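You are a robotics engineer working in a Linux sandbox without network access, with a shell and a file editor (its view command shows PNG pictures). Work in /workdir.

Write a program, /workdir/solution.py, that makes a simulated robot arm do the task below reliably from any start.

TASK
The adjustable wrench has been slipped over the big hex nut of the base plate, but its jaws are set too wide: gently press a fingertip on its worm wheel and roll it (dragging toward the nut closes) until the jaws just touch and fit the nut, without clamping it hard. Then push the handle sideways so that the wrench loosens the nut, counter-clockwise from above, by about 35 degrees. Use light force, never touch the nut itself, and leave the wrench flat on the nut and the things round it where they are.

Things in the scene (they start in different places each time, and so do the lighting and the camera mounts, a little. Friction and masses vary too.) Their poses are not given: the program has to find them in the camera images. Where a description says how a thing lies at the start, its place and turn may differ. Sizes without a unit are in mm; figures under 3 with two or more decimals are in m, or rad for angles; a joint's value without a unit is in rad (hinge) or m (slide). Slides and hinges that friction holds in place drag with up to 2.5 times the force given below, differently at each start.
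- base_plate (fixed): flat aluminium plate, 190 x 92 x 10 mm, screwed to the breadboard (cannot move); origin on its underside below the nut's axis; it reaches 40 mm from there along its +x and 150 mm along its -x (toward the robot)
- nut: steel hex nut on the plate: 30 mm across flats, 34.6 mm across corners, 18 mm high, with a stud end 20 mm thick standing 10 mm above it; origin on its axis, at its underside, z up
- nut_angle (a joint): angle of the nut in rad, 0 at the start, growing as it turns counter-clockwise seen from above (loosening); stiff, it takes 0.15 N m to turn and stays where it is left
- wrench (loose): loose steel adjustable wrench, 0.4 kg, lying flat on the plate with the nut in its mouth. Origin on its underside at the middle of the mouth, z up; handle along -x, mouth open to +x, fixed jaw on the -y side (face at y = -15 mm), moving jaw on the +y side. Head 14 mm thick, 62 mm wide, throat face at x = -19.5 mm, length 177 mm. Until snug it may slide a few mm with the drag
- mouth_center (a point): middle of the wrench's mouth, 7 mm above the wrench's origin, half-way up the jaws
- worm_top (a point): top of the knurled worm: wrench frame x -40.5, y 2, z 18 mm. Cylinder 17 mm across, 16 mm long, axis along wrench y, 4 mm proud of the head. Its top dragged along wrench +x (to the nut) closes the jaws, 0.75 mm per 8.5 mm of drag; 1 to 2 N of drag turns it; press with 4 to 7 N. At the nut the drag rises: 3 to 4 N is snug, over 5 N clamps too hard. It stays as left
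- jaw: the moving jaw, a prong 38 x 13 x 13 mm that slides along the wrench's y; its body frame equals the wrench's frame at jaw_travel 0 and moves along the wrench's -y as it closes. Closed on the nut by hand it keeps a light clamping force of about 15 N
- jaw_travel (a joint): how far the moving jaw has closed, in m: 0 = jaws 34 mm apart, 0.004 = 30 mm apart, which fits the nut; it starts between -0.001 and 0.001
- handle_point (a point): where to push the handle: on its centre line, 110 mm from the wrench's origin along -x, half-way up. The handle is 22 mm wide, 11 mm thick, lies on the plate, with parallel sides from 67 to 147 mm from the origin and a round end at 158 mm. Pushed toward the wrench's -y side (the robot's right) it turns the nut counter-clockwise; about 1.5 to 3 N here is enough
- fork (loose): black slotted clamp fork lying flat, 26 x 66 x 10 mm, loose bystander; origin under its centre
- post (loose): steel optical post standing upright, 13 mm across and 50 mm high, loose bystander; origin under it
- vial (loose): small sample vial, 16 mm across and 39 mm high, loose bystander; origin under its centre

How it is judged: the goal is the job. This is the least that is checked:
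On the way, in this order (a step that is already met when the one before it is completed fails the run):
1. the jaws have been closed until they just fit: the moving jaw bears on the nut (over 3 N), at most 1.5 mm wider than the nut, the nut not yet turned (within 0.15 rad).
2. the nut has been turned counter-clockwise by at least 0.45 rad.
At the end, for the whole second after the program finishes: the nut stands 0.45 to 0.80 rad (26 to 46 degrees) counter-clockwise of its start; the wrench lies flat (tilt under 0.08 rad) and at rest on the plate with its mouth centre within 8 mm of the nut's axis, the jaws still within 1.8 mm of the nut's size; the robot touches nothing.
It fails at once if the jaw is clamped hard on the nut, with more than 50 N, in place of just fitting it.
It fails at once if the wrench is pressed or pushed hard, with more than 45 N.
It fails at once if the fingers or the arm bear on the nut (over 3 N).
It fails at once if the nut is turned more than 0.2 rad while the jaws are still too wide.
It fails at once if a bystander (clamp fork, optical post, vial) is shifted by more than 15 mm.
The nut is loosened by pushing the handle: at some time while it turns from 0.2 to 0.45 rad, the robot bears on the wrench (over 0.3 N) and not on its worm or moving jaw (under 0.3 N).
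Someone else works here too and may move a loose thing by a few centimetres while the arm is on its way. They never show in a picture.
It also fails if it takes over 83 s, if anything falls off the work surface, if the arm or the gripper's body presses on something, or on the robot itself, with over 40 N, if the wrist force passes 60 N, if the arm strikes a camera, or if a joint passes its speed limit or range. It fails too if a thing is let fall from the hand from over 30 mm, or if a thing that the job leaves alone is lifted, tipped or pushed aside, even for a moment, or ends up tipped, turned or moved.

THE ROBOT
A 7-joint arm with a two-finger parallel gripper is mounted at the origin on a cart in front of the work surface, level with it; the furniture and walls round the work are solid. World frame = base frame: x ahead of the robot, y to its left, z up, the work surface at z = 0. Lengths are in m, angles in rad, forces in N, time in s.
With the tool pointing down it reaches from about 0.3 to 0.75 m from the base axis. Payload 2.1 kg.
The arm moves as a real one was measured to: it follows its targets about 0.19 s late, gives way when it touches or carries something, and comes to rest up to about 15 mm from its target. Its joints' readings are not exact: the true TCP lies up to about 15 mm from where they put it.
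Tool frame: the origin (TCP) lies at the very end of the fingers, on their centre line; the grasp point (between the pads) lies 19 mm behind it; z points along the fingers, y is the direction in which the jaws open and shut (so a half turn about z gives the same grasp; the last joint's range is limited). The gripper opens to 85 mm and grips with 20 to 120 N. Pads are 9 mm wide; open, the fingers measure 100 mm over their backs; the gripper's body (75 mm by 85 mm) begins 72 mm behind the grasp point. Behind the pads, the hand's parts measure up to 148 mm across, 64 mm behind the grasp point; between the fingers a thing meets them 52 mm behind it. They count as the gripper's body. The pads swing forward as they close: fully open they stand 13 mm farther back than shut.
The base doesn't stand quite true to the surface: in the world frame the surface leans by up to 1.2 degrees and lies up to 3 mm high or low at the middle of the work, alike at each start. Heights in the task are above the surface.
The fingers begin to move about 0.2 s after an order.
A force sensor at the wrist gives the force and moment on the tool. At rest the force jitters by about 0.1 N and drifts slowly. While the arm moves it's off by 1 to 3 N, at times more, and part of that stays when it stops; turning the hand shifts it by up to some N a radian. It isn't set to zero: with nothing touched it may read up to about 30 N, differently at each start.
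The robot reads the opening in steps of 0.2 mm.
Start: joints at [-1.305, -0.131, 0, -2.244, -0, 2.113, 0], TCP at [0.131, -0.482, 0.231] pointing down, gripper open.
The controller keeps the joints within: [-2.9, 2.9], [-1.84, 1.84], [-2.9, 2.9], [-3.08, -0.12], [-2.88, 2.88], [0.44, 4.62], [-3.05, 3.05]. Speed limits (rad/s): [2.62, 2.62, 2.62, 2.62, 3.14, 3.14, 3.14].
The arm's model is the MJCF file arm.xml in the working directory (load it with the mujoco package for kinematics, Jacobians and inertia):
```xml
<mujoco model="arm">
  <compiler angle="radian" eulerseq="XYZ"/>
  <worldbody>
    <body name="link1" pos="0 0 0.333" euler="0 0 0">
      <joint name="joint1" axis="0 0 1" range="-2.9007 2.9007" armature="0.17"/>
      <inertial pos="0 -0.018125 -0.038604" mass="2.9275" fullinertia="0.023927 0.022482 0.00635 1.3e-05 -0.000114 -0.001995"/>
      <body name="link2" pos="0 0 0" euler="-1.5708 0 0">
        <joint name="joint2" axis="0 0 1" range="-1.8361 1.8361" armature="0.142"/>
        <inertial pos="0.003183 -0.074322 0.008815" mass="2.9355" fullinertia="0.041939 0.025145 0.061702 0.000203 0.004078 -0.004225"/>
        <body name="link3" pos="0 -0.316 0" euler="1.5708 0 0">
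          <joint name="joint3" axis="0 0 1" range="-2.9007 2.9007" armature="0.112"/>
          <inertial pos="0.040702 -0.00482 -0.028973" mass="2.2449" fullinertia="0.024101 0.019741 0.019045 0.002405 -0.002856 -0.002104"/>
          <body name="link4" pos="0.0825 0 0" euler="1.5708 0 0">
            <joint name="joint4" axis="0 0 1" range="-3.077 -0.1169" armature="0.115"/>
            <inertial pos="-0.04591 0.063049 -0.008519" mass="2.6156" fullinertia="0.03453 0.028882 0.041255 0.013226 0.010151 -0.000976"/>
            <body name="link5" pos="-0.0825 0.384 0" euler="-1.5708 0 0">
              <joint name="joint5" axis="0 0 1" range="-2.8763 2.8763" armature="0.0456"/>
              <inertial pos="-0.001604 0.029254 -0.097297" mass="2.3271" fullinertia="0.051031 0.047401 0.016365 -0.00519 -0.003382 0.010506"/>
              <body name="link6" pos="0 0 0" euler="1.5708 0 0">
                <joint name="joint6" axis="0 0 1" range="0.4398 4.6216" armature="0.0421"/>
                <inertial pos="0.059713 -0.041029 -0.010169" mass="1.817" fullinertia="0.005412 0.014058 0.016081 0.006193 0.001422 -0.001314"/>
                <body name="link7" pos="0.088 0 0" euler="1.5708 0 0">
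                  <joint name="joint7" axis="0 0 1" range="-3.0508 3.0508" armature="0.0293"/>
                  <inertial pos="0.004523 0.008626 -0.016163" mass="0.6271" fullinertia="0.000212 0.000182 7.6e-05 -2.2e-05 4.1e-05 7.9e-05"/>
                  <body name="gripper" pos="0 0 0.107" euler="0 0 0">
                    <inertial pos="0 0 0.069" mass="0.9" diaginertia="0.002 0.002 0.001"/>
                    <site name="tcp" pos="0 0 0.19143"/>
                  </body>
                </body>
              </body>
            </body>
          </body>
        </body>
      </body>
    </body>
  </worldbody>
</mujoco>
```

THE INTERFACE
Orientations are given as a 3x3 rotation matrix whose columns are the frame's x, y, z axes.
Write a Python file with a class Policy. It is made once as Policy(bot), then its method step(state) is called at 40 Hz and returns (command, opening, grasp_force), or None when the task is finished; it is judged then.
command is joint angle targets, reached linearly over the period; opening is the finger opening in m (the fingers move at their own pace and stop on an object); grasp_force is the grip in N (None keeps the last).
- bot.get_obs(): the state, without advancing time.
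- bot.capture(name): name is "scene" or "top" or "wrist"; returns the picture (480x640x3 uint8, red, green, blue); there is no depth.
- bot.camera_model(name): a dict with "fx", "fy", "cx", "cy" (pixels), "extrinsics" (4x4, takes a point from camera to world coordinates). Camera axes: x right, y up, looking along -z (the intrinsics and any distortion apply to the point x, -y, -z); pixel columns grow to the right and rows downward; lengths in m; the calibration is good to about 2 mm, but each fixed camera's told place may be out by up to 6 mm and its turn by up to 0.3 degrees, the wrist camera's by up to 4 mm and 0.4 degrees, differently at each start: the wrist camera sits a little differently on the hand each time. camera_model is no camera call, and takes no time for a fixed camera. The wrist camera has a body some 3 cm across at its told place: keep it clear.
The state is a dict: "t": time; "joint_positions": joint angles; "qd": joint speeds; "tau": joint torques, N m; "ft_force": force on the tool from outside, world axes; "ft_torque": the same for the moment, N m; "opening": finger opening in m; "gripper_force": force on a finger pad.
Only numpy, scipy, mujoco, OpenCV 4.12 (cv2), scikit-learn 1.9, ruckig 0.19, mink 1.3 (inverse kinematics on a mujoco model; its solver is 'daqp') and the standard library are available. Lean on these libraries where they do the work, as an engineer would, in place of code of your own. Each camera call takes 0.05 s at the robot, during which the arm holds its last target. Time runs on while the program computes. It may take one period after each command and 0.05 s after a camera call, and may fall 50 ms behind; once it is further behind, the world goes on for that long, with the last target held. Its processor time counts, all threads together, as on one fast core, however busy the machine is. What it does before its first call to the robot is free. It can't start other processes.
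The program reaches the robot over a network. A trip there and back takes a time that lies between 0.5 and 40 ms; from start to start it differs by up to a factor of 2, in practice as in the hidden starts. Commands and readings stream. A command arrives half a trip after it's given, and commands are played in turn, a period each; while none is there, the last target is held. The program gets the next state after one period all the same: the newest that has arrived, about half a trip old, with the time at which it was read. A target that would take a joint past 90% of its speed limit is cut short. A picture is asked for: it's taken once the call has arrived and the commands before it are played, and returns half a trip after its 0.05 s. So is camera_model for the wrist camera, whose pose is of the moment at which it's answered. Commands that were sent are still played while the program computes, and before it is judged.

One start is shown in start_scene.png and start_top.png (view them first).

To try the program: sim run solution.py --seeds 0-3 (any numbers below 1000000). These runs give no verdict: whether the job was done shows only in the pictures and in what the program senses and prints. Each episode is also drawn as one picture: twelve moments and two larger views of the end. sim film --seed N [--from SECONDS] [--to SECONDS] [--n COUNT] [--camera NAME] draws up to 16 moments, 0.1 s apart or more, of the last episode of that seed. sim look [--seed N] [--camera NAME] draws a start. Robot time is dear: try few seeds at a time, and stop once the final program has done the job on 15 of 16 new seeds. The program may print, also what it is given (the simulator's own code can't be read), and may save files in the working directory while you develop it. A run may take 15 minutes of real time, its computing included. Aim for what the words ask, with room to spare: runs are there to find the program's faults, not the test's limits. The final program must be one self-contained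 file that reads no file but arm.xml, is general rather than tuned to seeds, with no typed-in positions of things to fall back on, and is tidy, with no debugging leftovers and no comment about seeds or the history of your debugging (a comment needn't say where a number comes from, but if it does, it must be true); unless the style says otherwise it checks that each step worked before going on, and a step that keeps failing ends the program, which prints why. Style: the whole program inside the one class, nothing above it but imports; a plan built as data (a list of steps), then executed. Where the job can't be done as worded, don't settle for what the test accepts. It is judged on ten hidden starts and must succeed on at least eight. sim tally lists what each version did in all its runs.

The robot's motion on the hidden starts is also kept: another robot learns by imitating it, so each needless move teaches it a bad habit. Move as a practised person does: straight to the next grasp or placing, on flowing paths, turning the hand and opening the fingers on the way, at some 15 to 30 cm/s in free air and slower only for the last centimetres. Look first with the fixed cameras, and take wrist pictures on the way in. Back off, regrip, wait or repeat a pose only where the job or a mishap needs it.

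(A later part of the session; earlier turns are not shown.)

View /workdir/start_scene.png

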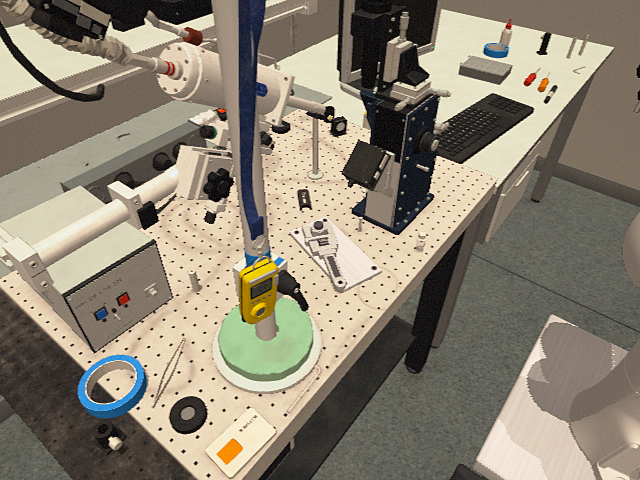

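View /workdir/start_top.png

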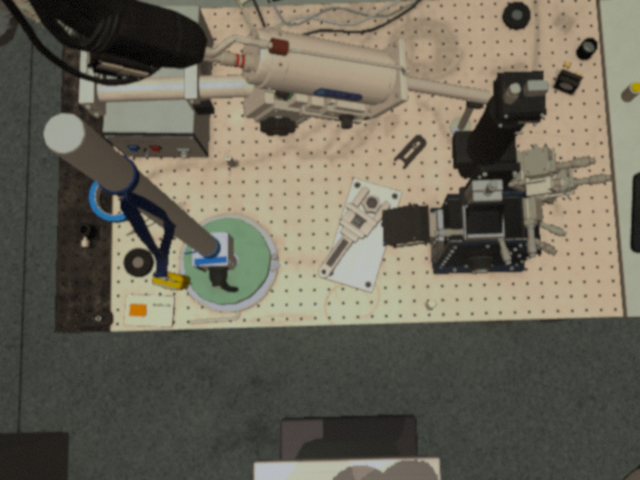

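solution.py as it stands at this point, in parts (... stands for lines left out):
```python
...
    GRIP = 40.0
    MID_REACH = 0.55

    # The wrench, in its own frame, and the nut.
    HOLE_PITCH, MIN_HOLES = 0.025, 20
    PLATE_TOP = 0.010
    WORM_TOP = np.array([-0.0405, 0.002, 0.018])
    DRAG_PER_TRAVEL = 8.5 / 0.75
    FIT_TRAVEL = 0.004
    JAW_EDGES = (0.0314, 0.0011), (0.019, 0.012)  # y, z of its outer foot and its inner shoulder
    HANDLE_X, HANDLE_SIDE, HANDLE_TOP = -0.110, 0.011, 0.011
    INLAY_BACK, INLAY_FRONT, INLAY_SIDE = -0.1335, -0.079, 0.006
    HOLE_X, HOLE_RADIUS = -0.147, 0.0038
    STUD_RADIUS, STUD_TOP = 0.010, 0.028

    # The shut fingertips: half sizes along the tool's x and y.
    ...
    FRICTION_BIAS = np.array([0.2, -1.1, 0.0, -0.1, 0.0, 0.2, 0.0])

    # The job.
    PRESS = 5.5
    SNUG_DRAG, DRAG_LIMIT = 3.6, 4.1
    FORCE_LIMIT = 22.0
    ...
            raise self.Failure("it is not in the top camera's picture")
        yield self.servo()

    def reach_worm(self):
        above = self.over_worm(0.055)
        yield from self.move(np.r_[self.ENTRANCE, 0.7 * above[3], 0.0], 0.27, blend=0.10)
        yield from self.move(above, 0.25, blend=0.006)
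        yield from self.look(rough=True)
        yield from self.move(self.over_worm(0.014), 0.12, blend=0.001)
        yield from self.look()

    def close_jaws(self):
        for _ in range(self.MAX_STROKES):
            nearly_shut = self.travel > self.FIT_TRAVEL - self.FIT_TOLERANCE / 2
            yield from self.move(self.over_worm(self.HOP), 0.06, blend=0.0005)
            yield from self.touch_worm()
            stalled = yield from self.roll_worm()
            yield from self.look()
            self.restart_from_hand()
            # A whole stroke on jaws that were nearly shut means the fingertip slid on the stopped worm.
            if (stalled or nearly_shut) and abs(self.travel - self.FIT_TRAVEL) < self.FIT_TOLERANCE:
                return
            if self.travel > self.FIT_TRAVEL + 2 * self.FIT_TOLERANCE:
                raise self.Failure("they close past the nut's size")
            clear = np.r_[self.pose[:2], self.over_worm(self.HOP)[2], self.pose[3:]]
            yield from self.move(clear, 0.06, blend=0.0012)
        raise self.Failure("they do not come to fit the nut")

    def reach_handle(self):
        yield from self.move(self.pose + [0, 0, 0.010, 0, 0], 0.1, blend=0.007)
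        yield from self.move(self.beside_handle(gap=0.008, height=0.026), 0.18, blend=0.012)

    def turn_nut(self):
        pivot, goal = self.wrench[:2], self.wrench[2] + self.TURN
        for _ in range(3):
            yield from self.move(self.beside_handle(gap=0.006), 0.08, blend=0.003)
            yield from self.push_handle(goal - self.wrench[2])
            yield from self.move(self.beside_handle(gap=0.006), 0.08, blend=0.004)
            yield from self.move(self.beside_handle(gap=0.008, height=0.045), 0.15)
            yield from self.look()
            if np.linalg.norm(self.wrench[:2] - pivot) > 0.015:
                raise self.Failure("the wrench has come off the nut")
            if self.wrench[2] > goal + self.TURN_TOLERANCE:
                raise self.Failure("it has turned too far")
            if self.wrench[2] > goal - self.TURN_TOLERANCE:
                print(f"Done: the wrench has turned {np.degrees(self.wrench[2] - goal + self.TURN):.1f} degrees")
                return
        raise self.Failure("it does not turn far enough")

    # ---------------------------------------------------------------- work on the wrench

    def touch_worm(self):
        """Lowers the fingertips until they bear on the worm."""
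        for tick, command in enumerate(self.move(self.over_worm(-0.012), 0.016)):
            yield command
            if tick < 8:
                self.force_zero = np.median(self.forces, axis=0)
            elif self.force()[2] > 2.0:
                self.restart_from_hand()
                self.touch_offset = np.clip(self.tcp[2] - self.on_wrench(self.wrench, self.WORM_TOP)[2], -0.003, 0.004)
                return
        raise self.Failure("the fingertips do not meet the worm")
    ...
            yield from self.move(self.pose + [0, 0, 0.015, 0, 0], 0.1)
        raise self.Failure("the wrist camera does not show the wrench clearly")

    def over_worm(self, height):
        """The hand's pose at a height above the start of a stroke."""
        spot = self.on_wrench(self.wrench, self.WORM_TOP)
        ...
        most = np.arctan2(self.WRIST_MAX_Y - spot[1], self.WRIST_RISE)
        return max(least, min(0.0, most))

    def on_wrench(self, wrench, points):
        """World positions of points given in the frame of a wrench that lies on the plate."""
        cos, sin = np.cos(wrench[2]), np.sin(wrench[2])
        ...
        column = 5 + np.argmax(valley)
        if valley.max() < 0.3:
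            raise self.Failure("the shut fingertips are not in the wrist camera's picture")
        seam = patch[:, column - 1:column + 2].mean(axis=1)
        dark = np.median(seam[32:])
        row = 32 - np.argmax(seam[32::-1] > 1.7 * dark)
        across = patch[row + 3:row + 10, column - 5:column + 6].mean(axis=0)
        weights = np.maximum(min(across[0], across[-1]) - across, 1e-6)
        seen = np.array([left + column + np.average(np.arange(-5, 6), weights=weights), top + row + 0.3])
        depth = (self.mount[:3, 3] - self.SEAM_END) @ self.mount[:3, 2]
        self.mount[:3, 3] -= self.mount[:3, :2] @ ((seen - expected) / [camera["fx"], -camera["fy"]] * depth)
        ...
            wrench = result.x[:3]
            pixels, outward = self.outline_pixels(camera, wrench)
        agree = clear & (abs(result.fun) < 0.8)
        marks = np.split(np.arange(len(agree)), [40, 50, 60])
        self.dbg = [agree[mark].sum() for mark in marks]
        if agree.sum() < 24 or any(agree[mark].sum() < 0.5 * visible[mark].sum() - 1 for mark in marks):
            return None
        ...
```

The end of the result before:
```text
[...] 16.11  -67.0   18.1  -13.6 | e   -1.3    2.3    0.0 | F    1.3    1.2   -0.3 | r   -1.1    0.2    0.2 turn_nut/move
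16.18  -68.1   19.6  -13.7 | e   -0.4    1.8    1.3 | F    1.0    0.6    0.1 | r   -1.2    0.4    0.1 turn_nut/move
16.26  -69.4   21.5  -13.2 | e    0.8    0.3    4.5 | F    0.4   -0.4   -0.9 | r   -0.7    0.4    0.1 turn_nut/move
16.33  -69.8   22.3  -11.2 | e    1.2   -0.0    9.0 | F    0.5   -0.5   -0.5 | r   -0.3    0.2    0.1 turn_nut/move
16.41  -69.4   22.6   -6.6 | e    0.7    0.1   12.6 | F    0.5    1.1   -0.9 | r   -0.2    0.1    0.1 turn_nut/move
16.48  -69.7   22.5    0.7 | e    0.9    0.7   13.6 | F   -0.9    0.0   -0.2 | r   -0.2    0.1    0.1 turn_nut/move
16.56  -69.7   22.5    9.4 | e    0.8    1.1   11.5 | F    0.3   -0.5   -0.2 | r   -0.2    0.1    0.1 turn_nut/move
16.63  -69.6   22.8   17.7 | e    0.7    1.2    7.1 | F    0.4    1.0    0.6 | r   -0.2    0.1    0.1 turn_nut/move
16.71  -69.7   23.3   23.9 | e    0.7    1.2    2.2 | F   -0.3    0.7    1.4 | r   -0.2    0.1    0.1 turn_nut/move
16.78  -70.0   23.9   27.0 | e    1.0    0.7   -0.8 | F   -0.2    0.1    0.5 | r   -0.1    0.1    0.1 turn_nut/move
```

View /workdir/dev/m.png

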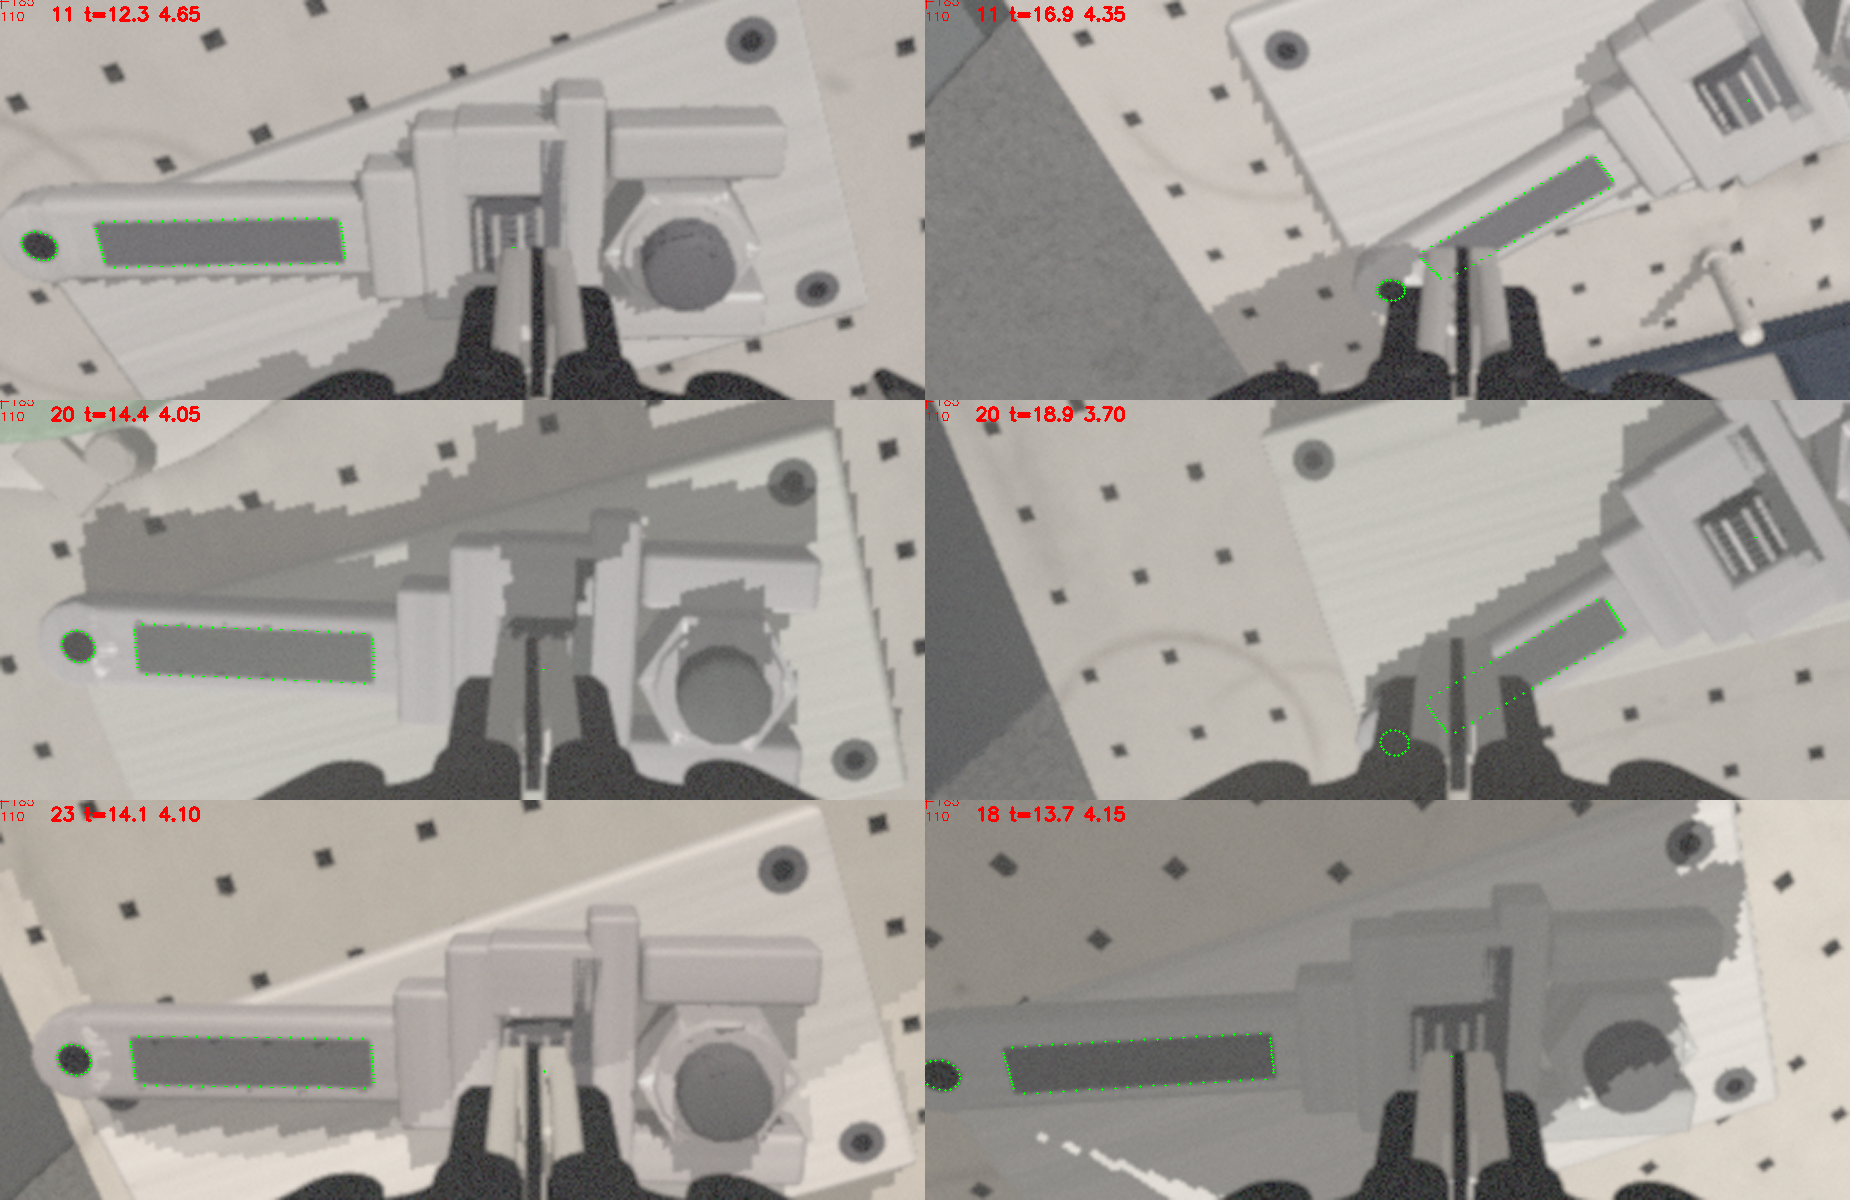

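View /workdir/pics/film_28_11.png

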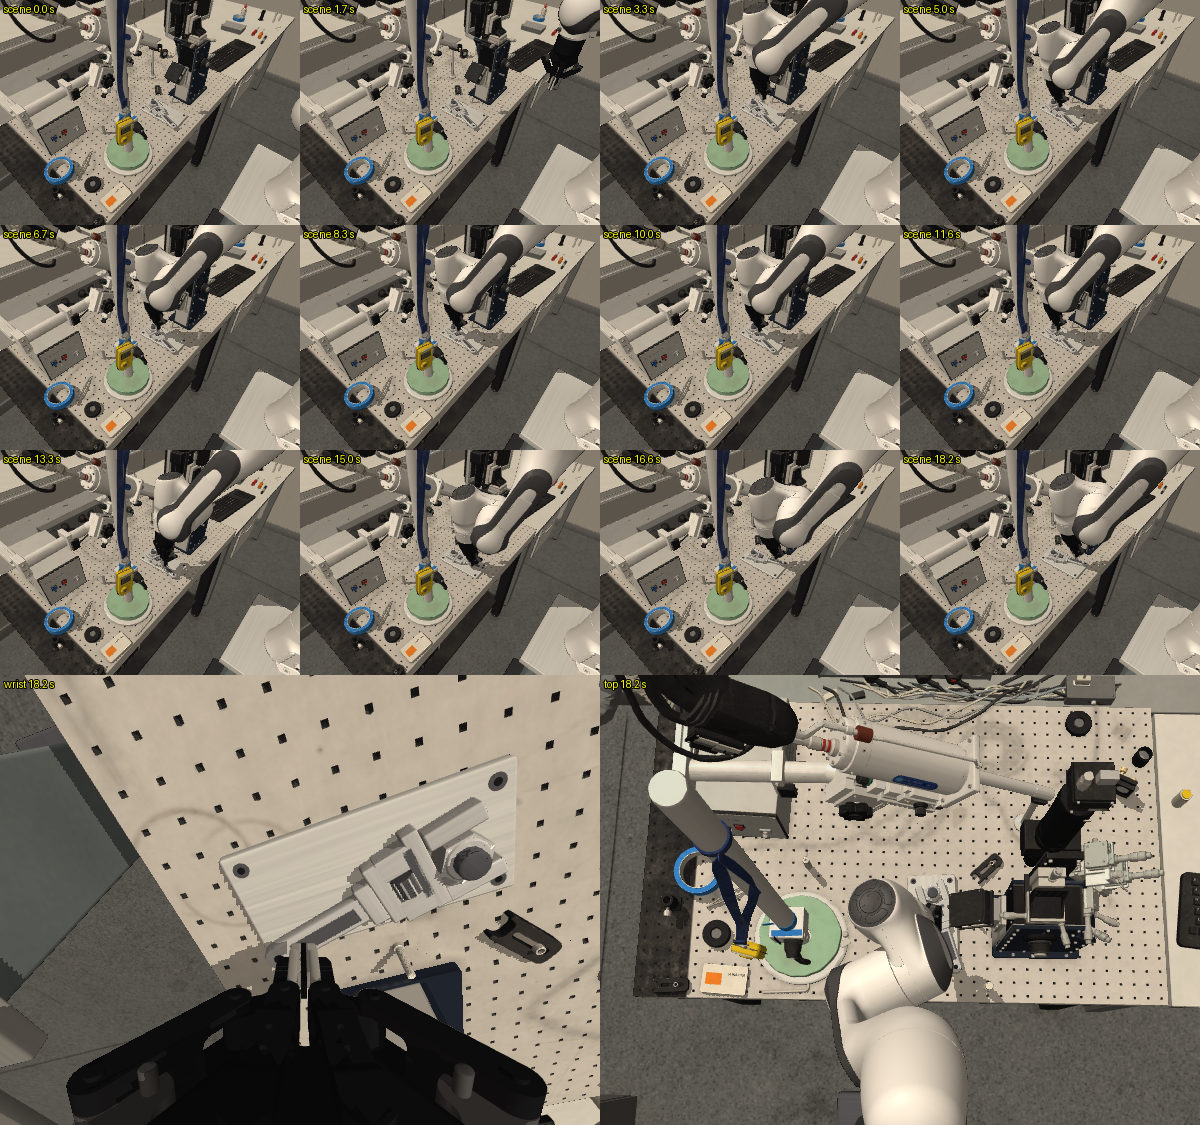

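```bash
cd /workdir; python - <<'E'
import re
s=open('solution.py').read()
def cut(a,b,new):
    global s
    i=s.index(a);j=s.index(b,i);s=s[:i]+new+s[j:]
def rep(a,b):
    global s
    assert a in s,a
    s=s.replace(a,b)
s=re.sub(r'.*self\.dbg.*\n','',s)
cut("    def reach_worm","    # ------",'''    def reach_worm(self):
        above = self.drawn_back(self.over_worm(0.0), 0.058)
        yield from self.move(np.r_[self.ENTRANCE, 0.7 * above[3], 0.0], 0.27, blend=0.10)
        yield from self.move(above, 0.25, blend=0.006)
        yield from self.look(rough=True)
        yield from self.move(self.over_worm(0.014), 0.12, blend=0.001)
        yield from self.look()

    def close_jaws(self):
        for _ in range(self.MAX_STROKES):
            travel_before = self.travel
            yield from self.move(self.over_worm(self.HOP), 0.06, blend=0.0005)
            yield from self.touch_worm()
            stalled = yield from self.roll_worm()
            yield from self.look()
            self.restart_from_hand()
            if self.travel > self.FIT_TRAVEL + 2 * self.FIT_TOLERANCE:
                raise self.Failure("they close past the nut's size")
            # A stopped worm either stalls the fingertips or lets them slide over it.
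            stopped = stalled or self.travel - travel_before < 0.0003
            if stopped and self.travel > self.FIT_TRAVEL - self.FIT_TOLERANCE:
                return
            clear = np.r_[self.pose[:2], self.over_worm(self.HOP)[2], self.pose[3:]]
            yield from self.move(clear, 0.06, blend=0.0012)
        raise self.Failure("they do not come to fit the nut")

    def reach_handle(self):
        final_lean = self.beside_handle(self.TURN)[4]
        yield from self.move(self.pose + [0, 0, 0.010, 0, 0], 0.1, blend=0.007)
        yield from self.move(self.beside_handle(gap=0.008, height=0.026, lean=final_lean), 0.18, blend=0.012)

    def turn_nut(self):
        start = self.wrench
        final_lean = self.beside_handle(self.TURN)[4]
        turned = 0.0
        for _ in range(3):
            yield from self.move(self.beside_handle(gap=0.006, lean=final_lean), 0.08, blend=0.003)
            yield from self.push_handle(self.TURN - turned)
            aside = self.beside_handle(gap=0.006)
            yield from self.move(aside, 0.08, blend=0.004)
            yield from self.move(self.drawn_back(aside, 0.05), 0.15)
            yield from self.look()
            turned = self.wrench[2] - start[2]
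            if np.linalg.norm((self.wrench - start)[:2]) > 0.010:
                raise self.Failure("the wrench has come off the nut")
            if turned > self.TURN + self.TURN_TOLERANCE:
                raise self.Failure("it has turned too far")
            if turned > self.TURN - self.TURN_TOLERANCE:
                print(f"Done: the snug wrench has turned {np.degrees(turned):.1f} degrees")
                return
        raise self.Failure("it does not turn far enough")

''')
cut("    def over_worm","    def on_wrench",'''    # ---------------------------------------------------------------- poses

    def over_worm(self, height):
        """The hand's pose above the start of a stroke, the fingertips' lower edge over the worm's middle."""
        lean = self.lean_at(self.on_wrench(self.wrench, self.WORM_TOP), 0.0)
        lower_edge = self.TIP_HALF[0] * np.clip(lean / 0.08, -1, 1)
        offset = [self.STROKE_START, -lower_edge, height + self.touch_offset]
        return np.r_[self.on_wrench(self.wrench, self.WORM_TOP + offset), self.wrench[2], lean]

    def beside_handle(self, turn=0.0, gap=0.0, height=0.005, lean=0.0):
        """The hand's pose a gap away from the handle's left side, once the wrench has made a turn."""
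        wrench, yaw = self.wrench + [0, 0, turn], self.pose[3]
        skew = wrench[2] - yaw
        side = self.HANDLE_SIDE + self.TIP_HALF @ np.abs([np.cos(skew), np.sin(skew)]) + gap
        spot = self.on_wrench(wrench, [self.HANDLE_X, side, 0.0])
        return np.r_[spot + [0, 0, height + self.touch_offset], yaw, self.lean_at(spot, lean)]

    def lean_at(self, spot, wanted):
        """The lean nearest the wanted one that keeps the gripper off the stage and the wrist off the pole."""
        least = np.arctan2(self.BODY_MIN_Y - spot[1], self.OVERHANG_Z - spot[2])
        most = np.arctan2(self.WRIST_MAX_Y - spot[1], self.WRIST_RISE)
        return max(least, min(wanted, most))

    def drawn_back(self, pose, distance):
        return np.r_[pose[:3] - distance * self.orientation(pose)[:, 2], pose[3:]]

''')
cut("        seam = patch[:","        across = patch",'''        rows = np.log(patch)
        contrast = np.minimum(rows[:, column - 5], rows[:, column + 5]) - rows[:, column - 1:column + 2].mean(axis=1)
        on_seam = np.clip(contrast / min(valley.max(), 0.5), 0, 1) - 0.5
        row = np.argmin(np.cumsum(on_seam[:34]))
''')
rep("top + row + 0.3","top + row + 0.5")
rep('''                self.touch_offset = np.clip(self.tcp[2] - self.on_wrench(self.wrench, self.WORM_TOP)[2], -0.003, 0.004)''','''                seen_at = self.on_wrench(self.wrench, self.WORM_TOP)[2]
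                self.touch_offset = np.clip(self.tcp[2] - seen_at, -0.005, 0.005)''')
rep("until they bear on the worm.","until they bear on the worm, zeroing the force sensor on the way.")
rep("3.6, 4.1","3.5, 4.0");rep("PRESS = 5.5","PRESS = 5.3")
rep("    # The wrench, in its own frame, and the nut.\n    HOLE_PITCH, MIN_HOLES = 0.025, 20\n    PLATE_TOP = 0.010\n","    # The breadboard and the plate.\n    HOLE_PITCH, MIN_HOLES = 0.025, 20\n    PLATE_TOP = 0.010\n\n    # The wrench, in its own frame, and the stud in its mouth.\n")
rep("STUD_RADIUS, STUD_TOP = 0.010, 0.028","STUD_RADIUS = 0.010");rep("    DRAG_PER_TRAVEL = 8.5 / 0.75\n","")
rep("        marks = np.split(np.arange(len(agree)), [40, 50, 60])\n","        marks = np.split(np.arange(len(agree)), [40, 50, 60])  # the inlay's sides, its two ends, the hole\n")
open('solution.py','w').write(s)
import sys,os; sys.path[:0]=['dev','.']
from u import *
from solution import Policy
P=Policy(None);d=pickle.load(open('dev/h0.pkl','rb'));P.wrist_camera=d['cam'];M=np.linalg.inv(fk(d['st']['joint_positions']))@d['cam']['extrinsics']
for k in (0,3,8,11,22,20,23,18,28):
  L,V=pickle.load(open(f'dev/s{k}.pkl','rb'));o=[]
  for v in V:
    P.mount=M.copy();P.calibrate_mount(P.grey(v['im']));o.append((P.mount-M)[:2,3]*1e3)
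  print(k,((v['mount']-M)[:2,3]*1e3).round(1),*np.round(o,1).T)
E
cat solution.py; awk 'length>120' solution.py
```

```text
0 [-3.3  2.1] [-2.8 -3.4  0.8 -2.8 -3.4 -3.4 -2.8] [2.1 2.1 2.1 2.1 2.  2.  2. ]
3 [-1.7  0.9] [-1.3 -1.3 -1.3 -1.3 -1.3 -1.3 -1.3] [0.9 0.9 0.9 0.9 0.9 0.9 0.9]
8 [-2.7 -0.4] [-1.8 -1.8 -1.8 -2.3 -2.3 -1.8 -2.3 -2.3] [-0.4 -0.4 -0.4 -0.4 -0.4 -0.4 -0.4 -0.4]
11 [-3.8  2.4] [-2.8 -2.8 -2.8 -2.8 -3.4 -2.8] [2.4 2.4 2.4 2.4 2.5 2.5]
22 [-1.7  1.4] [-1.3 -1.3 -1.8 -1.8 -1.3 -1.3 -1.8 -1.8] [1.4 1.4 1.4 1.4 1.4 1.4 1.4 1.4]
20 [-1.7  1.1] [-1.3 -1.8 -1.3 -1.3 -1.3 -1.3 -1.3] [1.1 1.1 1.1 1.1 1.1 1.1 1.1]
23 [-3.3  1.3] [-2.8 -2.8 -2.8 -2.8 -2.8 -1.3 -3.4] [1.3 1.3 1.3 1.3 1.3 1.3 1.3]
18 [-4.3  1.5] [-3.9 -3.9 -3.9 -3.9 -3.9 -3.9 -3.9] [1.5 1.5 1.5 1.5 1.5 1.5 1.5]
28 [ 0.9 -0.9] [1.3 1.3 1.3 1.8 1.8 1.8 1.3] [-0.9 -0.9 -0.9 -0.9 -0.9 -0.9 -0.9]
from collections import deque

import cv2
import mink
import mujoco
import numpy as np
import ruckig
from numpy.lib.stride_tricks import sliding_window_view
from scipy.ndimage import gaussian_filter1d, map_coordinates
from scipy.optimize import least_squares
from scipy.spatial.transform import Rotation


class Policy:
    """Rolls an adjustable wrench snug with the shut fingertips, then pushes its handle round.

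    A hand pose is (x, y, z, yaw, lean) of the TCP, the wrench's pose (x, y, yaw) on the plate.
    Each step of the plan is a generator that yields one joint command per period.
    """

    class Failure(Exception):
        """A step did not work."""

    DT = 0.025
    CAMERA_CALL = 0.05
    GRIP = 40.0
    MID_REACH = 0.55

    # The breadboard and the plate.
    HOLE_PITCH, MIN_HOLES = 0.025, 20
    PLATE_TOP = 0.010

    # The wrench, in its own frame, and the stud in its mouth.
    WORM_TOP = np.array([-0.0405, 0.002, 0.018])
    FIT_TRAVEL = 0.004
    JAW_EDGES = (0.0314, 0.0011), (0.019, 0.012)  # y, z of its outer foot and its inner shoulder
    HANDLE_X, HANDLE_SIDE, HANDLE_TOP = -0.110, 0.011, 0.011
    INLAY_BACK, INLAY_FRONT, INLAY_SIDE = -0.1335, -0.079, 0.006
    HOLE_X, HOLE_RADIUS = -0.147, 0.0038
    STUD_RADIUS = 0.010

    # The shut fingertips: half sizes along the tool's x and y.
    TIP_HALF = np.array([0.0045, 0.0075])
    SEAM_END = np.array([-0.0045, 0.0, 0.0])

    # The lane between the fixed furniture: its entrance, the least y of the gripper's axis at
    # the height of the stage's overhang, and the greatest y of the wrist beside the pole.
    ENTRANCE = np.array([0.35, 0.02, 0.16])
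    OVERHANG_Z, BODY_MIN_Y = 0.165, -0.012
    WRIST_RISE, WRIST_MAX_Y = 0.30, 0.035

    # The arm's servo: joint and flange impedance, delay, and the joints' sliding friction.
    JOINT_K = np.diag([40.0, 30, 50, 25, 35, 25, 10])
    JOINT_D = np.diag([4.0, 6, 5, 5, 3, 2, 1])
    FLANGE_K = np.diag([400.0, 400, 400, 15, 15, 15])
    FLANGE_D = np.diag([37.0, 37, 37, 2, 2, 2])
    DELAY = 0.125
    FRICTION = np.array([0.7, 1.1, 0.0, 0.9, 1.1, 0.6, 0.38])
    FRICTION_BIAS = np.array([0.2, -1.1, 0.0, -0.1, 0.0, 0.2, 0.0])

    # The job.
    PRESS = 5.3
    SNUG_DRAG, DRAG_LIMIT = 3.5, 4.0
    FORCE_LIMIT = 22.0
    MAX_STROKES = 12
    FIT_TOLERANCE = 0.0008
    STROKE_START, STROKE_END = -0.005, 0.007
    HOP = 0.0045
    TURN, TURN_TOLERANCE = np.radians([35, 6])

    def __init__(self, bot):
        self.bot = bot
        cv2.setNumThreads(1)
        self.model = mujoco.MjModel.from_xml_path("arm.xml")
        self.sensed = mink.Configuration(self.model)
        self.ik = mink.Configuration(self.model)
        self.tcp_task = mink.FrameTask("tcp", "site", position_cost=1.0, orientation_cost=0.5)
        self.elbow_task = mink.PostureTask(self.model, cost=[0, 0, 0.3, 0, 0, 0, 0])
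        self.elbow_task.set_target(np.zeros(7))
        self.planner = ruckig.Ruckig(5, self.DT)
        self.path_in, self.path_out = ruckig.InputParameter(5), ruckig.OutputParameter(5)
        self.path_in.synchronization = ruckig.Synchronization.Phase

        self.state = self.tcp = self.pose = None
        self.joint_speed, self.slip, self.trim = np.zeros((3, 7))
        self.sent = deque(maxlen=12)
        self.forces = deque(maxlen=20)
        self.force_zero = np.zeros(3)
        self.wrist_camera = self.mount = None
        self.rim = self.outline()
        self.mount_calibrated = False
        self.wrench = self.travel = None
        self.board_point, self.board_tilt = np.zeros(3), np.eye(3)
        self.touch_offset = 0.0

        self.plan = [
            ("find the wrench", self.find_wrench),
            ("reach the worm", self.reach_worm),
            ("close the jaws", self.close_jaws),
            ("reach the handle", self.reach_handle),
            ("turn the nut", self.turn_nut),
        ]
        self.commands = self.execute()

    def step(self, state):
        self.sense(state)
        command = next(self.commands, None)
        return None if command is None else (command, 0.0, self.GRIP)

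    def execute(self):
        self.ik.update(self.state["joint_positions"])
        ahead = -self.hand_frame(self.state["joint_positions"])[:2, 1]
        self.pose = np.r_[self.tcp, np.arctan2(ahead[1], ahead[0]), 0.0]
        self.force_zero = self.state["ft_force"]
        for name, action in self.plan:
            try:
                for command in action():
                    yield command
                    if np.linalg.norm(self.force()) > self.FORCE_LIMIT:
                        raise self.Failure("the hand met too much resistance")
            except self.Failure as failure:
                print(f"Stopped, could not {name}: {failure}")
                self.restart_from_hand()
                yield from self.move(self.pose + [0, 0, 0.02, 0, 0], 0.08)
                return

    # ---------------------------------------------------------------- the steps

    def find_wrench(self):
        self.wrist_camera = self.bot.camera_model("wrist")
        self.mount = np.linalg.inv(self.hand_frame(self.state["joint_positions"])) @ self.wrist_camera["extrinsics"]
        view = self.grey(self.bot.capture("top")), self.bot.camera_model("top")
        frames = [np.array([self.MID_REACH, 0, yaw]) for yaw in np.arange(-1.3, 1.0, 0.04)]
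        self.wrench = self.search(view, frames, reach=0.2, up_to=0.02)
        if self.wrench is None:
            raise self.Failure("it is not in the top camera's picture")
        yield self.servo()

    def reach_worm(self):
        above = self.drawn_back(self.over_worm(0.0), 0.058)
        yield from self.move(np.r_[self.ENTRANCE, 0.7 * above[3], 0.0], 0.27, blend=0.10)
        yield from self.move(above, 0.25, blend=0.006)
        yield from self.look(rough=True)
        yield from self.move(self.over_worm(0.014), 0.12, blend=0.001)
        yield from self.look()

    def close_jaws(self):
        for _ in range(self.MAX_STROKES):
            travel_before = self.travel
            yield from self.move(self.over_worm(self.HOP), 0.06, blend=0.0005)
            yield from self.touch_worm()
            stalled = yield from self.roll_worm()
            yield from self.look()
            self.restart_from_hand()
            if self.travel > self.FIT_TRAVEL + 2 * self.FIT_TOLERANCE:
                raise self.Failure("they close past the nut's size")
            # A stopped worm either stalls the fingertips or lets them slide over it.
            stopped = stalled or self.travel - travel_before < 0.0003
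            if stopped and self.travel > self.FIT_TRAVEL - self.FIT_TOLERANCE:
                return
            clear = np.r_[self.pose[:2], self.over_worm(self.HOP)[2], self.pose[3:]]
            yield from self.move(clear, 0.06, blend=0.0012)
        raise self.Failure("they do not come to fit the nut")

    def reach_handle(self):
        final_lean = self.beside_handle(self.TURN)[4]
        yield from self.move(self.pose + [0, 0, 0.010, 0, 0], 0.1, blend=0.007)
        yield from self.move(self.beside_handle(gap=0.008, height=0.026, lean=final_lean), 0.18, blend=0.012)

    def turn_nut(self):
        start = self.wrench
        final_lean = self.beside_handle(self.TURN)[4]
        turned = 0.0
        for _ in range(3):
            yield from self.move(self.beside_handle(gap=0.006, lean=final_lean), 0.08, blend=0.003)
            yield from self.push_handle(self.TURN - turned)
            aside = self.beside_handle(gap=0.006)
            yield from self.move(aside, 0.08, blend=0.004)
            yield from self.move(self.drawn_back(aside, 0.05), 0.15)
            yield from self.look()
            turned = self.wrench[2] - start[2]
            if np.linalg.norm((self.wrench - start)[:2]) > 0.010:
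                raise self.Failure("the wrench has come off the nut")
            if turned > self.TURN + self.TURN_TOLERANCE:
                raise self.Failure("it has turned too far")
            if turned > self.TURN - self.TURN_TOLERANCE:
                print(f"Done: the snug wrench has turned {np.degrees(turned):.1f} degrees")
                return
        raise self.Failure("it does not turn far enough")

    # ---------------------------------------------------------------- work on the wrench

    def touch_worm(self):
        """Lowers the fingertips until they bear on the worm, zeroing the force sensor on the way."""
        for tick, command in enumerate(self.move(self.over_worm(-0.012), 0.016)):
            yield command
            if tick < 8:
                self.force_zero = np.median(self.forces, axis=0)
            elif self.force()[2] > 2.0:
                self.restart_from_hand()
                seen_at = self.on_wrench(self.wrench, self.WORM_TOP)[2]
                self.touch_offset = np.clip(self.tcp[2] - seen_at, -0.005, 0.005)
                return
        raise self.Failure("the fingertips do not meet the worm")

    def roll_worm(self):
        """Drags the worm toward the nut for one stroke; returns whether it stalled at the snug drag."""
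        worm = self.on_wrench(self.wrench, self.WORM_TOP)
        along = -self.orientation(self.pose)[:, 1]
        up = np.cross(along, [-np.sin(self.wrench[2]), np.cos(self.wrench[2]), 0.0])
        places, drags = deque(maxlen=12), deque(maxlen=12)
        press, speed, stalled = self.PRESS, 0.0, False
        for tick in range(round(6.0 / self.DT)):
            places.append((self.tcp - worm) @ along)
            drags.append(-self.force() @ along)
            stalled = tick > 12 and np.mean(drags) > self.SNUG_DRAG and places[-1] - places[0] < 0.0003
            if stalled or places[-1] > self.STROKE_END - speed * self.DELAY:
                break
            if tick * self.DT > 2 * self.DELAY:
                press += 1.5 * (self.PRESS - self.force() @ up) * self.DT
            speed = min(0.012, speed + 0.1 * self.DT, 0.007 * (self.DRAG_LIMIT - drags[-1]))
            self.pose[:3] += along * speed * self.DT
            yield self.servo(push=min(1.5, 0.3 * tick) * along - press * up)
        yield self.servo(push=1.5 * along - press * up)
        return stalled

    def push_handle(self, turn):
        """Sweeps the fingertips round the nut's axis, the lean changing evenly on the way."""
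        start = self.pose - self.beside_handle()
        leans = self.pose[4], self.beside_handle(turn)[4]
        ticks = round((0.8 + turn / 0.4) / self.DT)
        for time in np.linspace(0, 1, ticks + 1)[1:]:
            share = time * time * (3 - 2 * time)
            self.pose = self.beside_handle(share * turn) + start * max(0.0, 1 - 3 * time) ** 2
            self.pose[4] = np.interp(share, (0, 1), leans)
            yield self.servo()
        for _ in range(round(self.DELAY / self.DT)):
            yield self.servo()
        self.restart_from_hand()
        self.trim = np.zeros(7)
        self.wrench = self.wrench + [0, 0, turn]

    def look(self, rough=False):
        """Updates the board, the wrench and the jaw from a wrist picture; backs up if it is unclear."""
        for attempt in range(3):
            view, guess = self.wrist_view(), self.wrench
            if self.fit_board(view) or not rough:
                if rough or attempt:
                    frames = [guess + [0, 0, turn] for turn in np.linspace(-0.2, 0.2, 9)]
                    guess = self.search(view, frames, reach=0.05, up_to=self.INLAY_FRONT + 0.005)
                exact = None if guess is None else self.fit(view, guess)
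                if exact is not None:
                    self.wrench = exact
                    self.travel = self.jaw_travel(view)
                    return
                if rough and guess is not None:
                    self.wrench = guess
                    return
            self.restart_from_hand()
            yield from self.move(self.pose + [0, 0, 0.015, 0, 0], 0.1)
        raise self.Failure("the wrist camera does not show the wrench clearly")

    # ---------------------------------------------------------------- poses

    def over_worm(self, height):
        """The hand's pose above the start of a stroke, the fingertips' lower edge over the worm's middle."""
        lean = self.lean_at(self.on_wrench(self.wrench, self.WORM_TOP), 0.0)
        lower_edge = self.TIP_HALF[0] * np.clip(lean / 0.08, -1, 1)
        offset = [self.STROKE_START, -lower_edge, height + self.touch_offset]
        return np.r_[self.on_wrench(self.wrench, self.WORM_TOP + offset), self.wrench[2], lean]

    def beside_handle(self, turn=0.0, gap=0.0, height=0.005, lean=0.0):
        """The hand's pose a gap away from the handle's left side, once the wrench has made a turn."""
        wrench, yaw = self.wrench + [0, 0, turn], self.pose[3]
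        skew = wrench[2] - yaw
        side = self.HANDLE_SIDE + self.TIP_HALF @ np.abs([np.cos(skew), np.sin(skew)]) + gap
        spot = self.on_wrench(wrench, [self.HANDLE_X, side, 0.0])
        return np.r_[spot + [0, 0, height + self.touch_offset], yaw, self.lean_at(spot, lean)]

    def lean_at(self, spot, wanted):
        """The lean nearest the wanted one that keeps the gripper off the stage and the wrist off the pole."""
        least = np.arctan2(self.BODY_MIN_Y - spot[1], self.OVERHANG_Z - spot[2])
        most = np.arctan2(self.WRIST_MAX_Y - spot[1], self.WRIST_RISE)
        return max(least, min(wanted, most))

    def drawn_back(self, pose, distance):
        return np.r_[pose[:3] - distance * self.orientation(pose)[:, 2], pose[3:]]

    def on_wrench(self, wrench, points):
        """World positions of points given in the frame of a wrench that lies on the plate."""
        cos, sin = np.cos(wrench[2]), np.sin(wrench[2])
        local = np.asarray(points) @ [[cos, sin, 0], [-sin, cos, 0], [0, 0, 1]]
        local += np.r_[wrench[:2] - self.board_point[:2], self.PLATE_TOP]
        return self.board_point + local @ self.board_tilt.T

    # ---------------------------------------------------------------- motion

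    def sense(self, state):
        self.state = state
        self.forces.append(state["ft_force"])
        self.tcp = self.hand_frame(state["joint_positions"])[:3, 3]

    def force(self):
        return (self.forces[-1] + self.forces[-2]) / 2 - self.force_zero
< truncated lines 314-323 >
...return Rotation.from_euler("zx", [pose[3], -pose[4]]).as_matrix() @ down

    def move(self, target, speed, blend=0.0):
        """Heads smoothly for a pose; with a blend, hands over that far from it without stopping."""
        scale = np.array([1, 1, 1, 4, 4])
        self.path_in.current_position = self.pose
        self.path_in.target_position = target
        self.path_in.max_velocity = speed * scale
        self.path_in.max_acceleration = 0.5 * scale
        self.path_in.max_jerk = 4.0 * scale
        while True:
            result = self.planner.update(self.path_in, self.path_out)
            self.path_out.pass_to_input(self.path_in)
            self.pose = np.array(self.path_out.new_position)
            yield self.servo()
            if result != ruckig.Result.Working or np.linalg.norm((target - self.pose)[:3]) < blend:
                return

    def restart_from_hand(self):
        """Lets the next motion start at rest from where the hand really is."""
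        self.pose[:3] = self.tcp
        self.path_in.current_velocity = self.path_in.current_acceleration = np.zeros(5)
        self.joint_speed = None

    def servo(self, push=None):
        """The joint command that makes the soft arm follow self.pose and exert the force `push`."""
        before = self.ik.q
        turn = mink.SO3.from_matrix(self.orientation(self.pose))
        self.tcp_task.set_target(mink.SE3.from_rotation_and_translation(turn, self.pose[:3]))
        for _ in range(2):
            change = mink.solve_ik(self.ik, [self.tcp_task, self.elbow_task], 1.0, "daqp", 1e-9)
            self.ik.integrate_inplace(change, 1.0)
        joints = self.ik.q
        if self.joint_speed is None:
            before, self.joint_speed = joints, np.zeros(7)
            self.sent.clear()
        speed = (joints - before) / self.DT
        acceleration = np.clip((speed - self.joint_speed) / self.DT, -3.0, 3.0)
        self.joint_speed = speed
        self.slip = np.clip(self.slip + np.clip((joints - before) / 0.0005, -0.7, 0.7), -1, 1)

        data = self.ik.data
        flange, tip, inertia = np.zeros((6, 7)), np.zeros((6, 7)), np.zeros(7)
        mujoco.mj_forward(self.model, data)
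        mujoco.mj_jacBody(self.model, data, flange[:3], flange[3:], self.model.body("gripper").id)
        mujoco.mj_jacSite(self.model, data, tip[:3], tip[3:], self.model.site("tcp").id)
        mujoco.mj_mulM(self.model, data, inertia, acceleration)
        stiffness = self.JOINT_K + flange.T @ self.FLANGE_K @ flange
        damping = self.JOINT_D + flange.T @ self.FLANGE_D @ flange

        # In free air the trim slowly takes up the tool's remaining error.
        self.sent.append(np.r_[self.state["t"], joints])
        torque = inertia + damping @ speed + self.FRICTION_BIAS + self.FRICTION * self.slip
        if push is None:
            times, *history = np.transpose(self.sent)
            due = [np.interp(self.state["t"] - self.DELAY, times, joint) for joint in history]
            error = np.linalg.pinv(tip) @ tip @ (due - self.state["joint_positions"])
            gain = 2.0 / (1 + np.sum((tip[:3] @ self.state["qd"] / 0.04) ** 2))
            self.trim = np.clip(self.trim + gain * error * self.DT, -0.04, 0.04)
        else:
            torque += tip[:3].T @ push
        return joints + self.trim + np.linalg.solve(stiffness, torque)

    # ---------------------------------------------------------------- vision

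    @staticmethod
    def grey(picture):
        return cv2.cvtColor(picture.astype(np.float32), cv2.COLOR_RGB2GRAY) + 8.0

    @staticmethod
    def project(camera, points):
        frame = camera["extrinsics"]
        local = (points - frame[:3, 3]) @ frame[:3, :3]
        plane = local[..., :2] / -local[..., 2:]
        return plane * [camera["fx"], -camera["fy"]] + [camera["cx"], camera["cy"]]

    @staticmethod
    def sample(image, pixels):
        return map_coordinates(image, [pixels[..., 1], pixels[..., 0]], order=1, mode="nearest")

    def wrist_view(self):
        """A wrist picture, with the camera's pose at the start of the call, when it was taken."""
        image = self.grey(self.bot.capture("wrist"))
        self.sense(self.bot.get_obs())
        if not self.mount_calibrated:
            self.calibrate_mount(image)
        hand = self.hand_frame(self.state["joint_positions"] - self.CAMERA_CALL * self.state["qd"])
        return image, {**self.wrist_camera, "extrinsics": hand @ self.mount}

    def calibrate_mount(self, image):
        """Shifts the wrist camera's place so that the dark seam between the pads ends where it is seen."""
        camera = {**self.wrist_camera, "extrinsics": self.mount}
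        expected = self.project(camera, self.SEAM_END)
        left, top = np.round(expected).astype(int) - 18
        patch = image[top:top + 50, left:left + 37]
        profile = np.log(patch[32:]).mean(axis=0)
        valley = np.minimum(profile[:-10], profile[10:]) - gaussian_filter1d(profile, 1.5)[5:-5]
        column = 5 + np.argmax(valley)
        if valley.max() < 0.3:
            raise self.Failure("the shut fingertips are not in the wrist camera's picture")
        rows = np.log(patch)
        contrast = np.minimum(rows[:, column - 5], rows[:, column + 5]) - rows[:, column - 1:column + 2].mean(axis=1)
        on_seam = np.clip(contrast / min(valley.max(), 0.5), 0, 1) - 0.5
        row = np.argmin(np.cumsum(on_seam[:34]))
        across = patch[row + 3:row + 10, column - 5:column + 6].mean(axis=0)
        weights = np.maximum(min(across[0], across[-1]) - across, 1e-6)
        seen = np.array([left + column + np.average(np.arange(-5, 6), weights=weights), top + row + 0.5])
        depth = (self.mount[:3, 3] - self.SEAM_END) @ self.mount[:3, 2]
        self.mount[:3, 3] -= self.mount[:3, :2] @ ((seen - expected) / [camera["fx"], -camera["fy"]] * depth)
        self.mount_calibrated = True

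    def fit_board(self, view):
        """Finds the breadboard's height and tilt from its grid of holes; returns whether it could."""
        image, camera = view
        dark = cv2.morphologyEx(cv2.GaussianBlur(np.log(image), (0, 0), 1.0), cv2.MORPH_BLACKHAT, np.ones((17, 17)))
        cores = (dark > 0.25) & (dark > 0.5 * cv2.dilate(dark, np.ones((11, 11))))
        _, _, boxes, spots = cv2.connectedComponentsWithStats(cores.astype(np.uint8))
        corner, size, area = boxes[:, :2], boxes[:, 2:4], boxes[:, 4]
        whole = np.all((corner > 0) & (corner + size < np.flip(image.shape)), axis=1)
        spots = spots[whole & (area > 12) & (size.max(axis=1) < 17) & self.unhidden(camera, spots)]
        if len(spots) < self.MIN_HOLES:
            return False

        # Number the holes where their rays meet the plane known so far.
        lens = np.array([[camera["fx"], 0, camera["cx"]], [0, camera["fy"], camera["cy"]], [0, 0, 1]])
        axes, eye = camera["extrinsics"][:3, :3] * [1, -1, -1], camera["extrinsics"][:3, 3]
        rays = np.c_[spots, np.ones(len(spots))] @ np.linalg.inv(lens).T @ axes.T
        flat = rays @ self.board_tilt
        flat = (flat[:, 0] + 1j * flat[:, 1]) / flat[:, 2] * ((self.board_point - eye) @ self.board_tilt[:, 2])
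        links = (flat[:, None] - flat).ravel() / self.HOLE_PITCH
        links = np.r_[links, 1j * links]
        links = links[abs(links - 1) < 0.15]
        if len(links) < self.MIN_HOLES:
            return False
        flat /= links.mean() * self.HOLE_PITCH
        cells = np.c_[flat.real, flat.imag]
        cells -= np.angle(np.exp(2j * np.pi * cells).sum(axis=0)) / (2 * np.pi)
        grid = np.c_[np.round(cells) * self.HOLE_PITCH, np.zeros(len(cells))]

        _, inliers = cv2.findHomography(grid[:, :2], spots, cv2.RANSAC, 1.0)
        inliers = inliers.ravel() > 0
        if inliers.sum() < self.MIN_HOLES:
            return False
        _, turn, shift = cv2.solvePnP(grid[inliers], spots[inliers], lens, None)
        normal, point = axes @ cv2.Rodrigues(turn)[0][:, 2], eye + axes @ shift.ravel()
        if normal[2] < np.cos(0.08):
            return False
        height = point[2] - normal[:2] @ (self.wrench[:2] - point[:2]) / normal[2]
        self.board_point = np.r_[self.wrench[:2], height]
        self.board_tilt = Rotation.from_rotvec(np.cross([0, 0, 1], normal)).as_matrix()
        return True

    def search(self, view, frames, reach, up_to):
        """The wrench's rough pose within reach of one of the trial frames, or None.

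        It is known by its dark marks, taken from the handle's end up to a given x.
        """
        image, camera = view
        image, cell = np.log(image), 0.002
        x, y = np.meshgrid(np.arange(-0.16, up_to, cell), np.arange(-9, 10) * cell)
        pattern = 1.0 * ((x > self.INLAY_BACK) & (x < self.INLAY_FRONT) & (abs(y) < self.INLAY_SIDE))
        pattern += 1.5 * (np.hypot(x - self.HOLE_X, y) < self.HOLE_RADIUS)
        pattern += 0.8 * (np.hypot(x - self.WORM_TOP[0], y) < 0.010)
        pattern += 0.8 * (np.hypot(x, y) < self.STUD_RADIUS)
        pattern = cv2.GaussianBlur(pattern.astype(np.float32), (0, 0), 1.0)
        margin = round(reach / cell)
        size = pattern.shape[1] + 2 * margin, pattern.shape[0] + 2 * margin
        corners = np.float32([[0, 0], [1, 0], [1, 1], [0, 1]]) * np.float32(size)
        flat = np.c_[(corners - margin) * cell + [x[0, 0], y[0, 0]], np.full(4, self.HANDLE_TOP)]
        best, found = 0.45, None
        for frame in frames:
            pixels = np.float32(self.project(camera, self.on_wrench(frame, flat)))
            plan = cv2.warpPerspective(image, cv2.getPerspectiveTransform(pixels, corners), size,
                                       borderMode=cv2.BORDER_REPLICATE)
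            marks = np.minimum(cv2.morphologyEx(plan, cv2.MORPH_BLACKHAT, np.ones((13, 13))), 0.8)
            _, score, _, place = cv2.minMaxLoc(cv2.matchTemplate(marks, pattern, cv2.TM_CCOEFF_NORMED))
            if score > best:
                shift = np.r_[(np.array(place) - margin) * cell, 0.0]
                best, found = score, np.r_[self.on_wrench(frame, shift)[:2], frame[2]]
        return found

    def outline(self):
        """Points on the rims of the handle's dark inlay and hole, and their outward normals."""
        rim = [(x, side * self.INLAY_SIDE, 0, side) for side in (-1, 1)
               for x in np.linspace(self.INLAY_BACK + 0.002, self.INLAY_FRONT - 0.002, 20)]
        rim += [(x, y, side, 0) for x, side in ((self.INLAY_BACK, -1), (self.INLAY_FRONT, 1))
                for y in np.linspace(-0.0045, 0.0045, 10)]
        rim += [(self.HOLE_X + self.HOLE_RADIUS * np.cos(a), self.HOLE_RADIUS * np.sin(a), np.cos(a), np.sin(a))
                for a in np.linspace(0, 2 * np.pi, 20, endpoint=False)]
        rim = np.array(rim)
        return np.insert(rim[:, :2], 2, self.HANDLE_TOP, axis=1), np.insert(rim[:, 2:], 2, 0.0, axis=1)

    def outline_pixels(self, camera, wrench):
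        points, normals = self.rim
        pixels = self.project(camera, self.on_wrench(wrench, points))
        ahead = self.project(camera, self.on_wrench(wrench, points + np.cross(normals, [0, 0, 1e-4])))
        outward = (ahead - pixels) @ [[0, -1], [1, 0]]
        return pixels, outward / np.linalg.norm(outward, axis=1, keepdims=True)

    def place_outline(self, view, guess, reach=20):
        """The outline in the picture: the shift and turn that most of its points vote for."""
        image, camera = view
        shade = cv2.GaussianBlur(np.log(image), (0, 0), 1.0)
        windows = [sliding_window_view(np.pad(slope, reach), (2 * reach + 1,) * 2) for slope in np.gradient(shade)]
        expected = self.outline_pixels(camera, guess)[0]
        visible = self.unhidden(camera, expected)
        best, placed = -np.inf, None
        for turn in np.linspace(-0.16, 0.16, 17):
            pixels, outward = self.outline_pixels(camera, guess + [0, 0, turn])
            pixels += expected.mean(axis=0) - pixels.mean(axis=0)
            u, v = np.clip(np.round(pixels).astype(int), 0, np.flip(image.shape) - 1).T
            across, down = np.float32(outward.T * visible)[:, :, None, None]
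            votes = np.clip(windows[0][v, u] * down + windows[1][v, u] * across, 0, 0.15).sum(axis=0)
            _, score, _, place = cv2.minMaxLoc(votes)
            if score > best:
                best, placed = score, (pixels + place - reach, outward)
        return placed

    def fit(self, view, guess):
        """The wrench's exact pose from the edges of the handle's marks, or None if they don't agree."""
        image, camera = view
        pixels, outward = self.place_outline(view, guess)
        wrench, offsets = guess, np.arange(-4, 4.01, 0.125)
        for spread in (2.5, 1.8):
            profiles = self.sample(image, pixels[:, None] + offsets[:, None] * outward[:, None])
            slopes = gaussian_filter1d(np.log(profiles), 6, order=1, mode="nearest") * (abs(offsets) < spread)
            edges = pixels + offsets[slopes.argmax(axis=1), None] * outward
            visible = self.unhidden(camera, pixels)
            clear = visible & (slopes.max(axis=1) > 0.008)

            def misfit(unknowns):
                """Edge gaps in pixels; the last unknown is how much thinner the dark marks look."""
                drawn = self.project(camera, self.on_wrench(unknowns, self.rim[0]))
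                return (np.sum((drawn - edges) * outward, axis=1) - unknowns[3]) * clear

            result = least_squares(misfit, np.r_[wrench, 0.0], x_scale="jac", max_nfev=4)
            result = least_squares(misfit, result.x, x_scale="jac", max_nfev=8, loss="cauchy", f_scale=0.4)
            wrench = result.x[:3]
            pixels, outward = self.outline_pixels(camera, wrench)
        agree = clear & (abs(result.fun) < 0.8)
        marks = np.split(np.arange(len(agree)), [40, 50, 60])  # the inlay's sides, its two ends, the hole
        if agree.sum() < 24 or any(agree[mark].sum() < 0.5 * visible[mark].sum() - 1 for mark in marks):
            return None
        return wrench

    def unhidden(self, camera, pixels):
        """Which pixels of a wrist picture lie outside the wedge that the hand fills."""
        right, below = (pixels - self.project({**camera, "extrinsics": self.mount}, self.SEAM_END)).T
        return below < np.clip(0.7 * (abs(right) - 18), 0, 45) - 3

    def jaw_travel(self, view):
        """How far the moving jaw has closed, from where its long edges are seen."""
        image, camera = view
        travels = np.arange(-0.003, 0.0065, 0.00005)
        x, travel = np.meshgrid(np.linspace(-0.017, 0.017, 35), travels, indexing="ij")
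        score = 0.0
        for y, z in self.JAW_EDGES:
            edge = np.stack([x, y - travel, np.full_like(x, z)], axis=-1)
            shade = np.log(self.sample(image, self.project(camera, self.on_wrench(self.wrench, edge))))
            slope = abs(gaussian_filter1d(gaussian_filter1d(shade, 7, order=1), 2, axis=0))
            score += np.log1p(slope / 0.003).mean(axis=0)
        return travels[np.argmax(score)]
```

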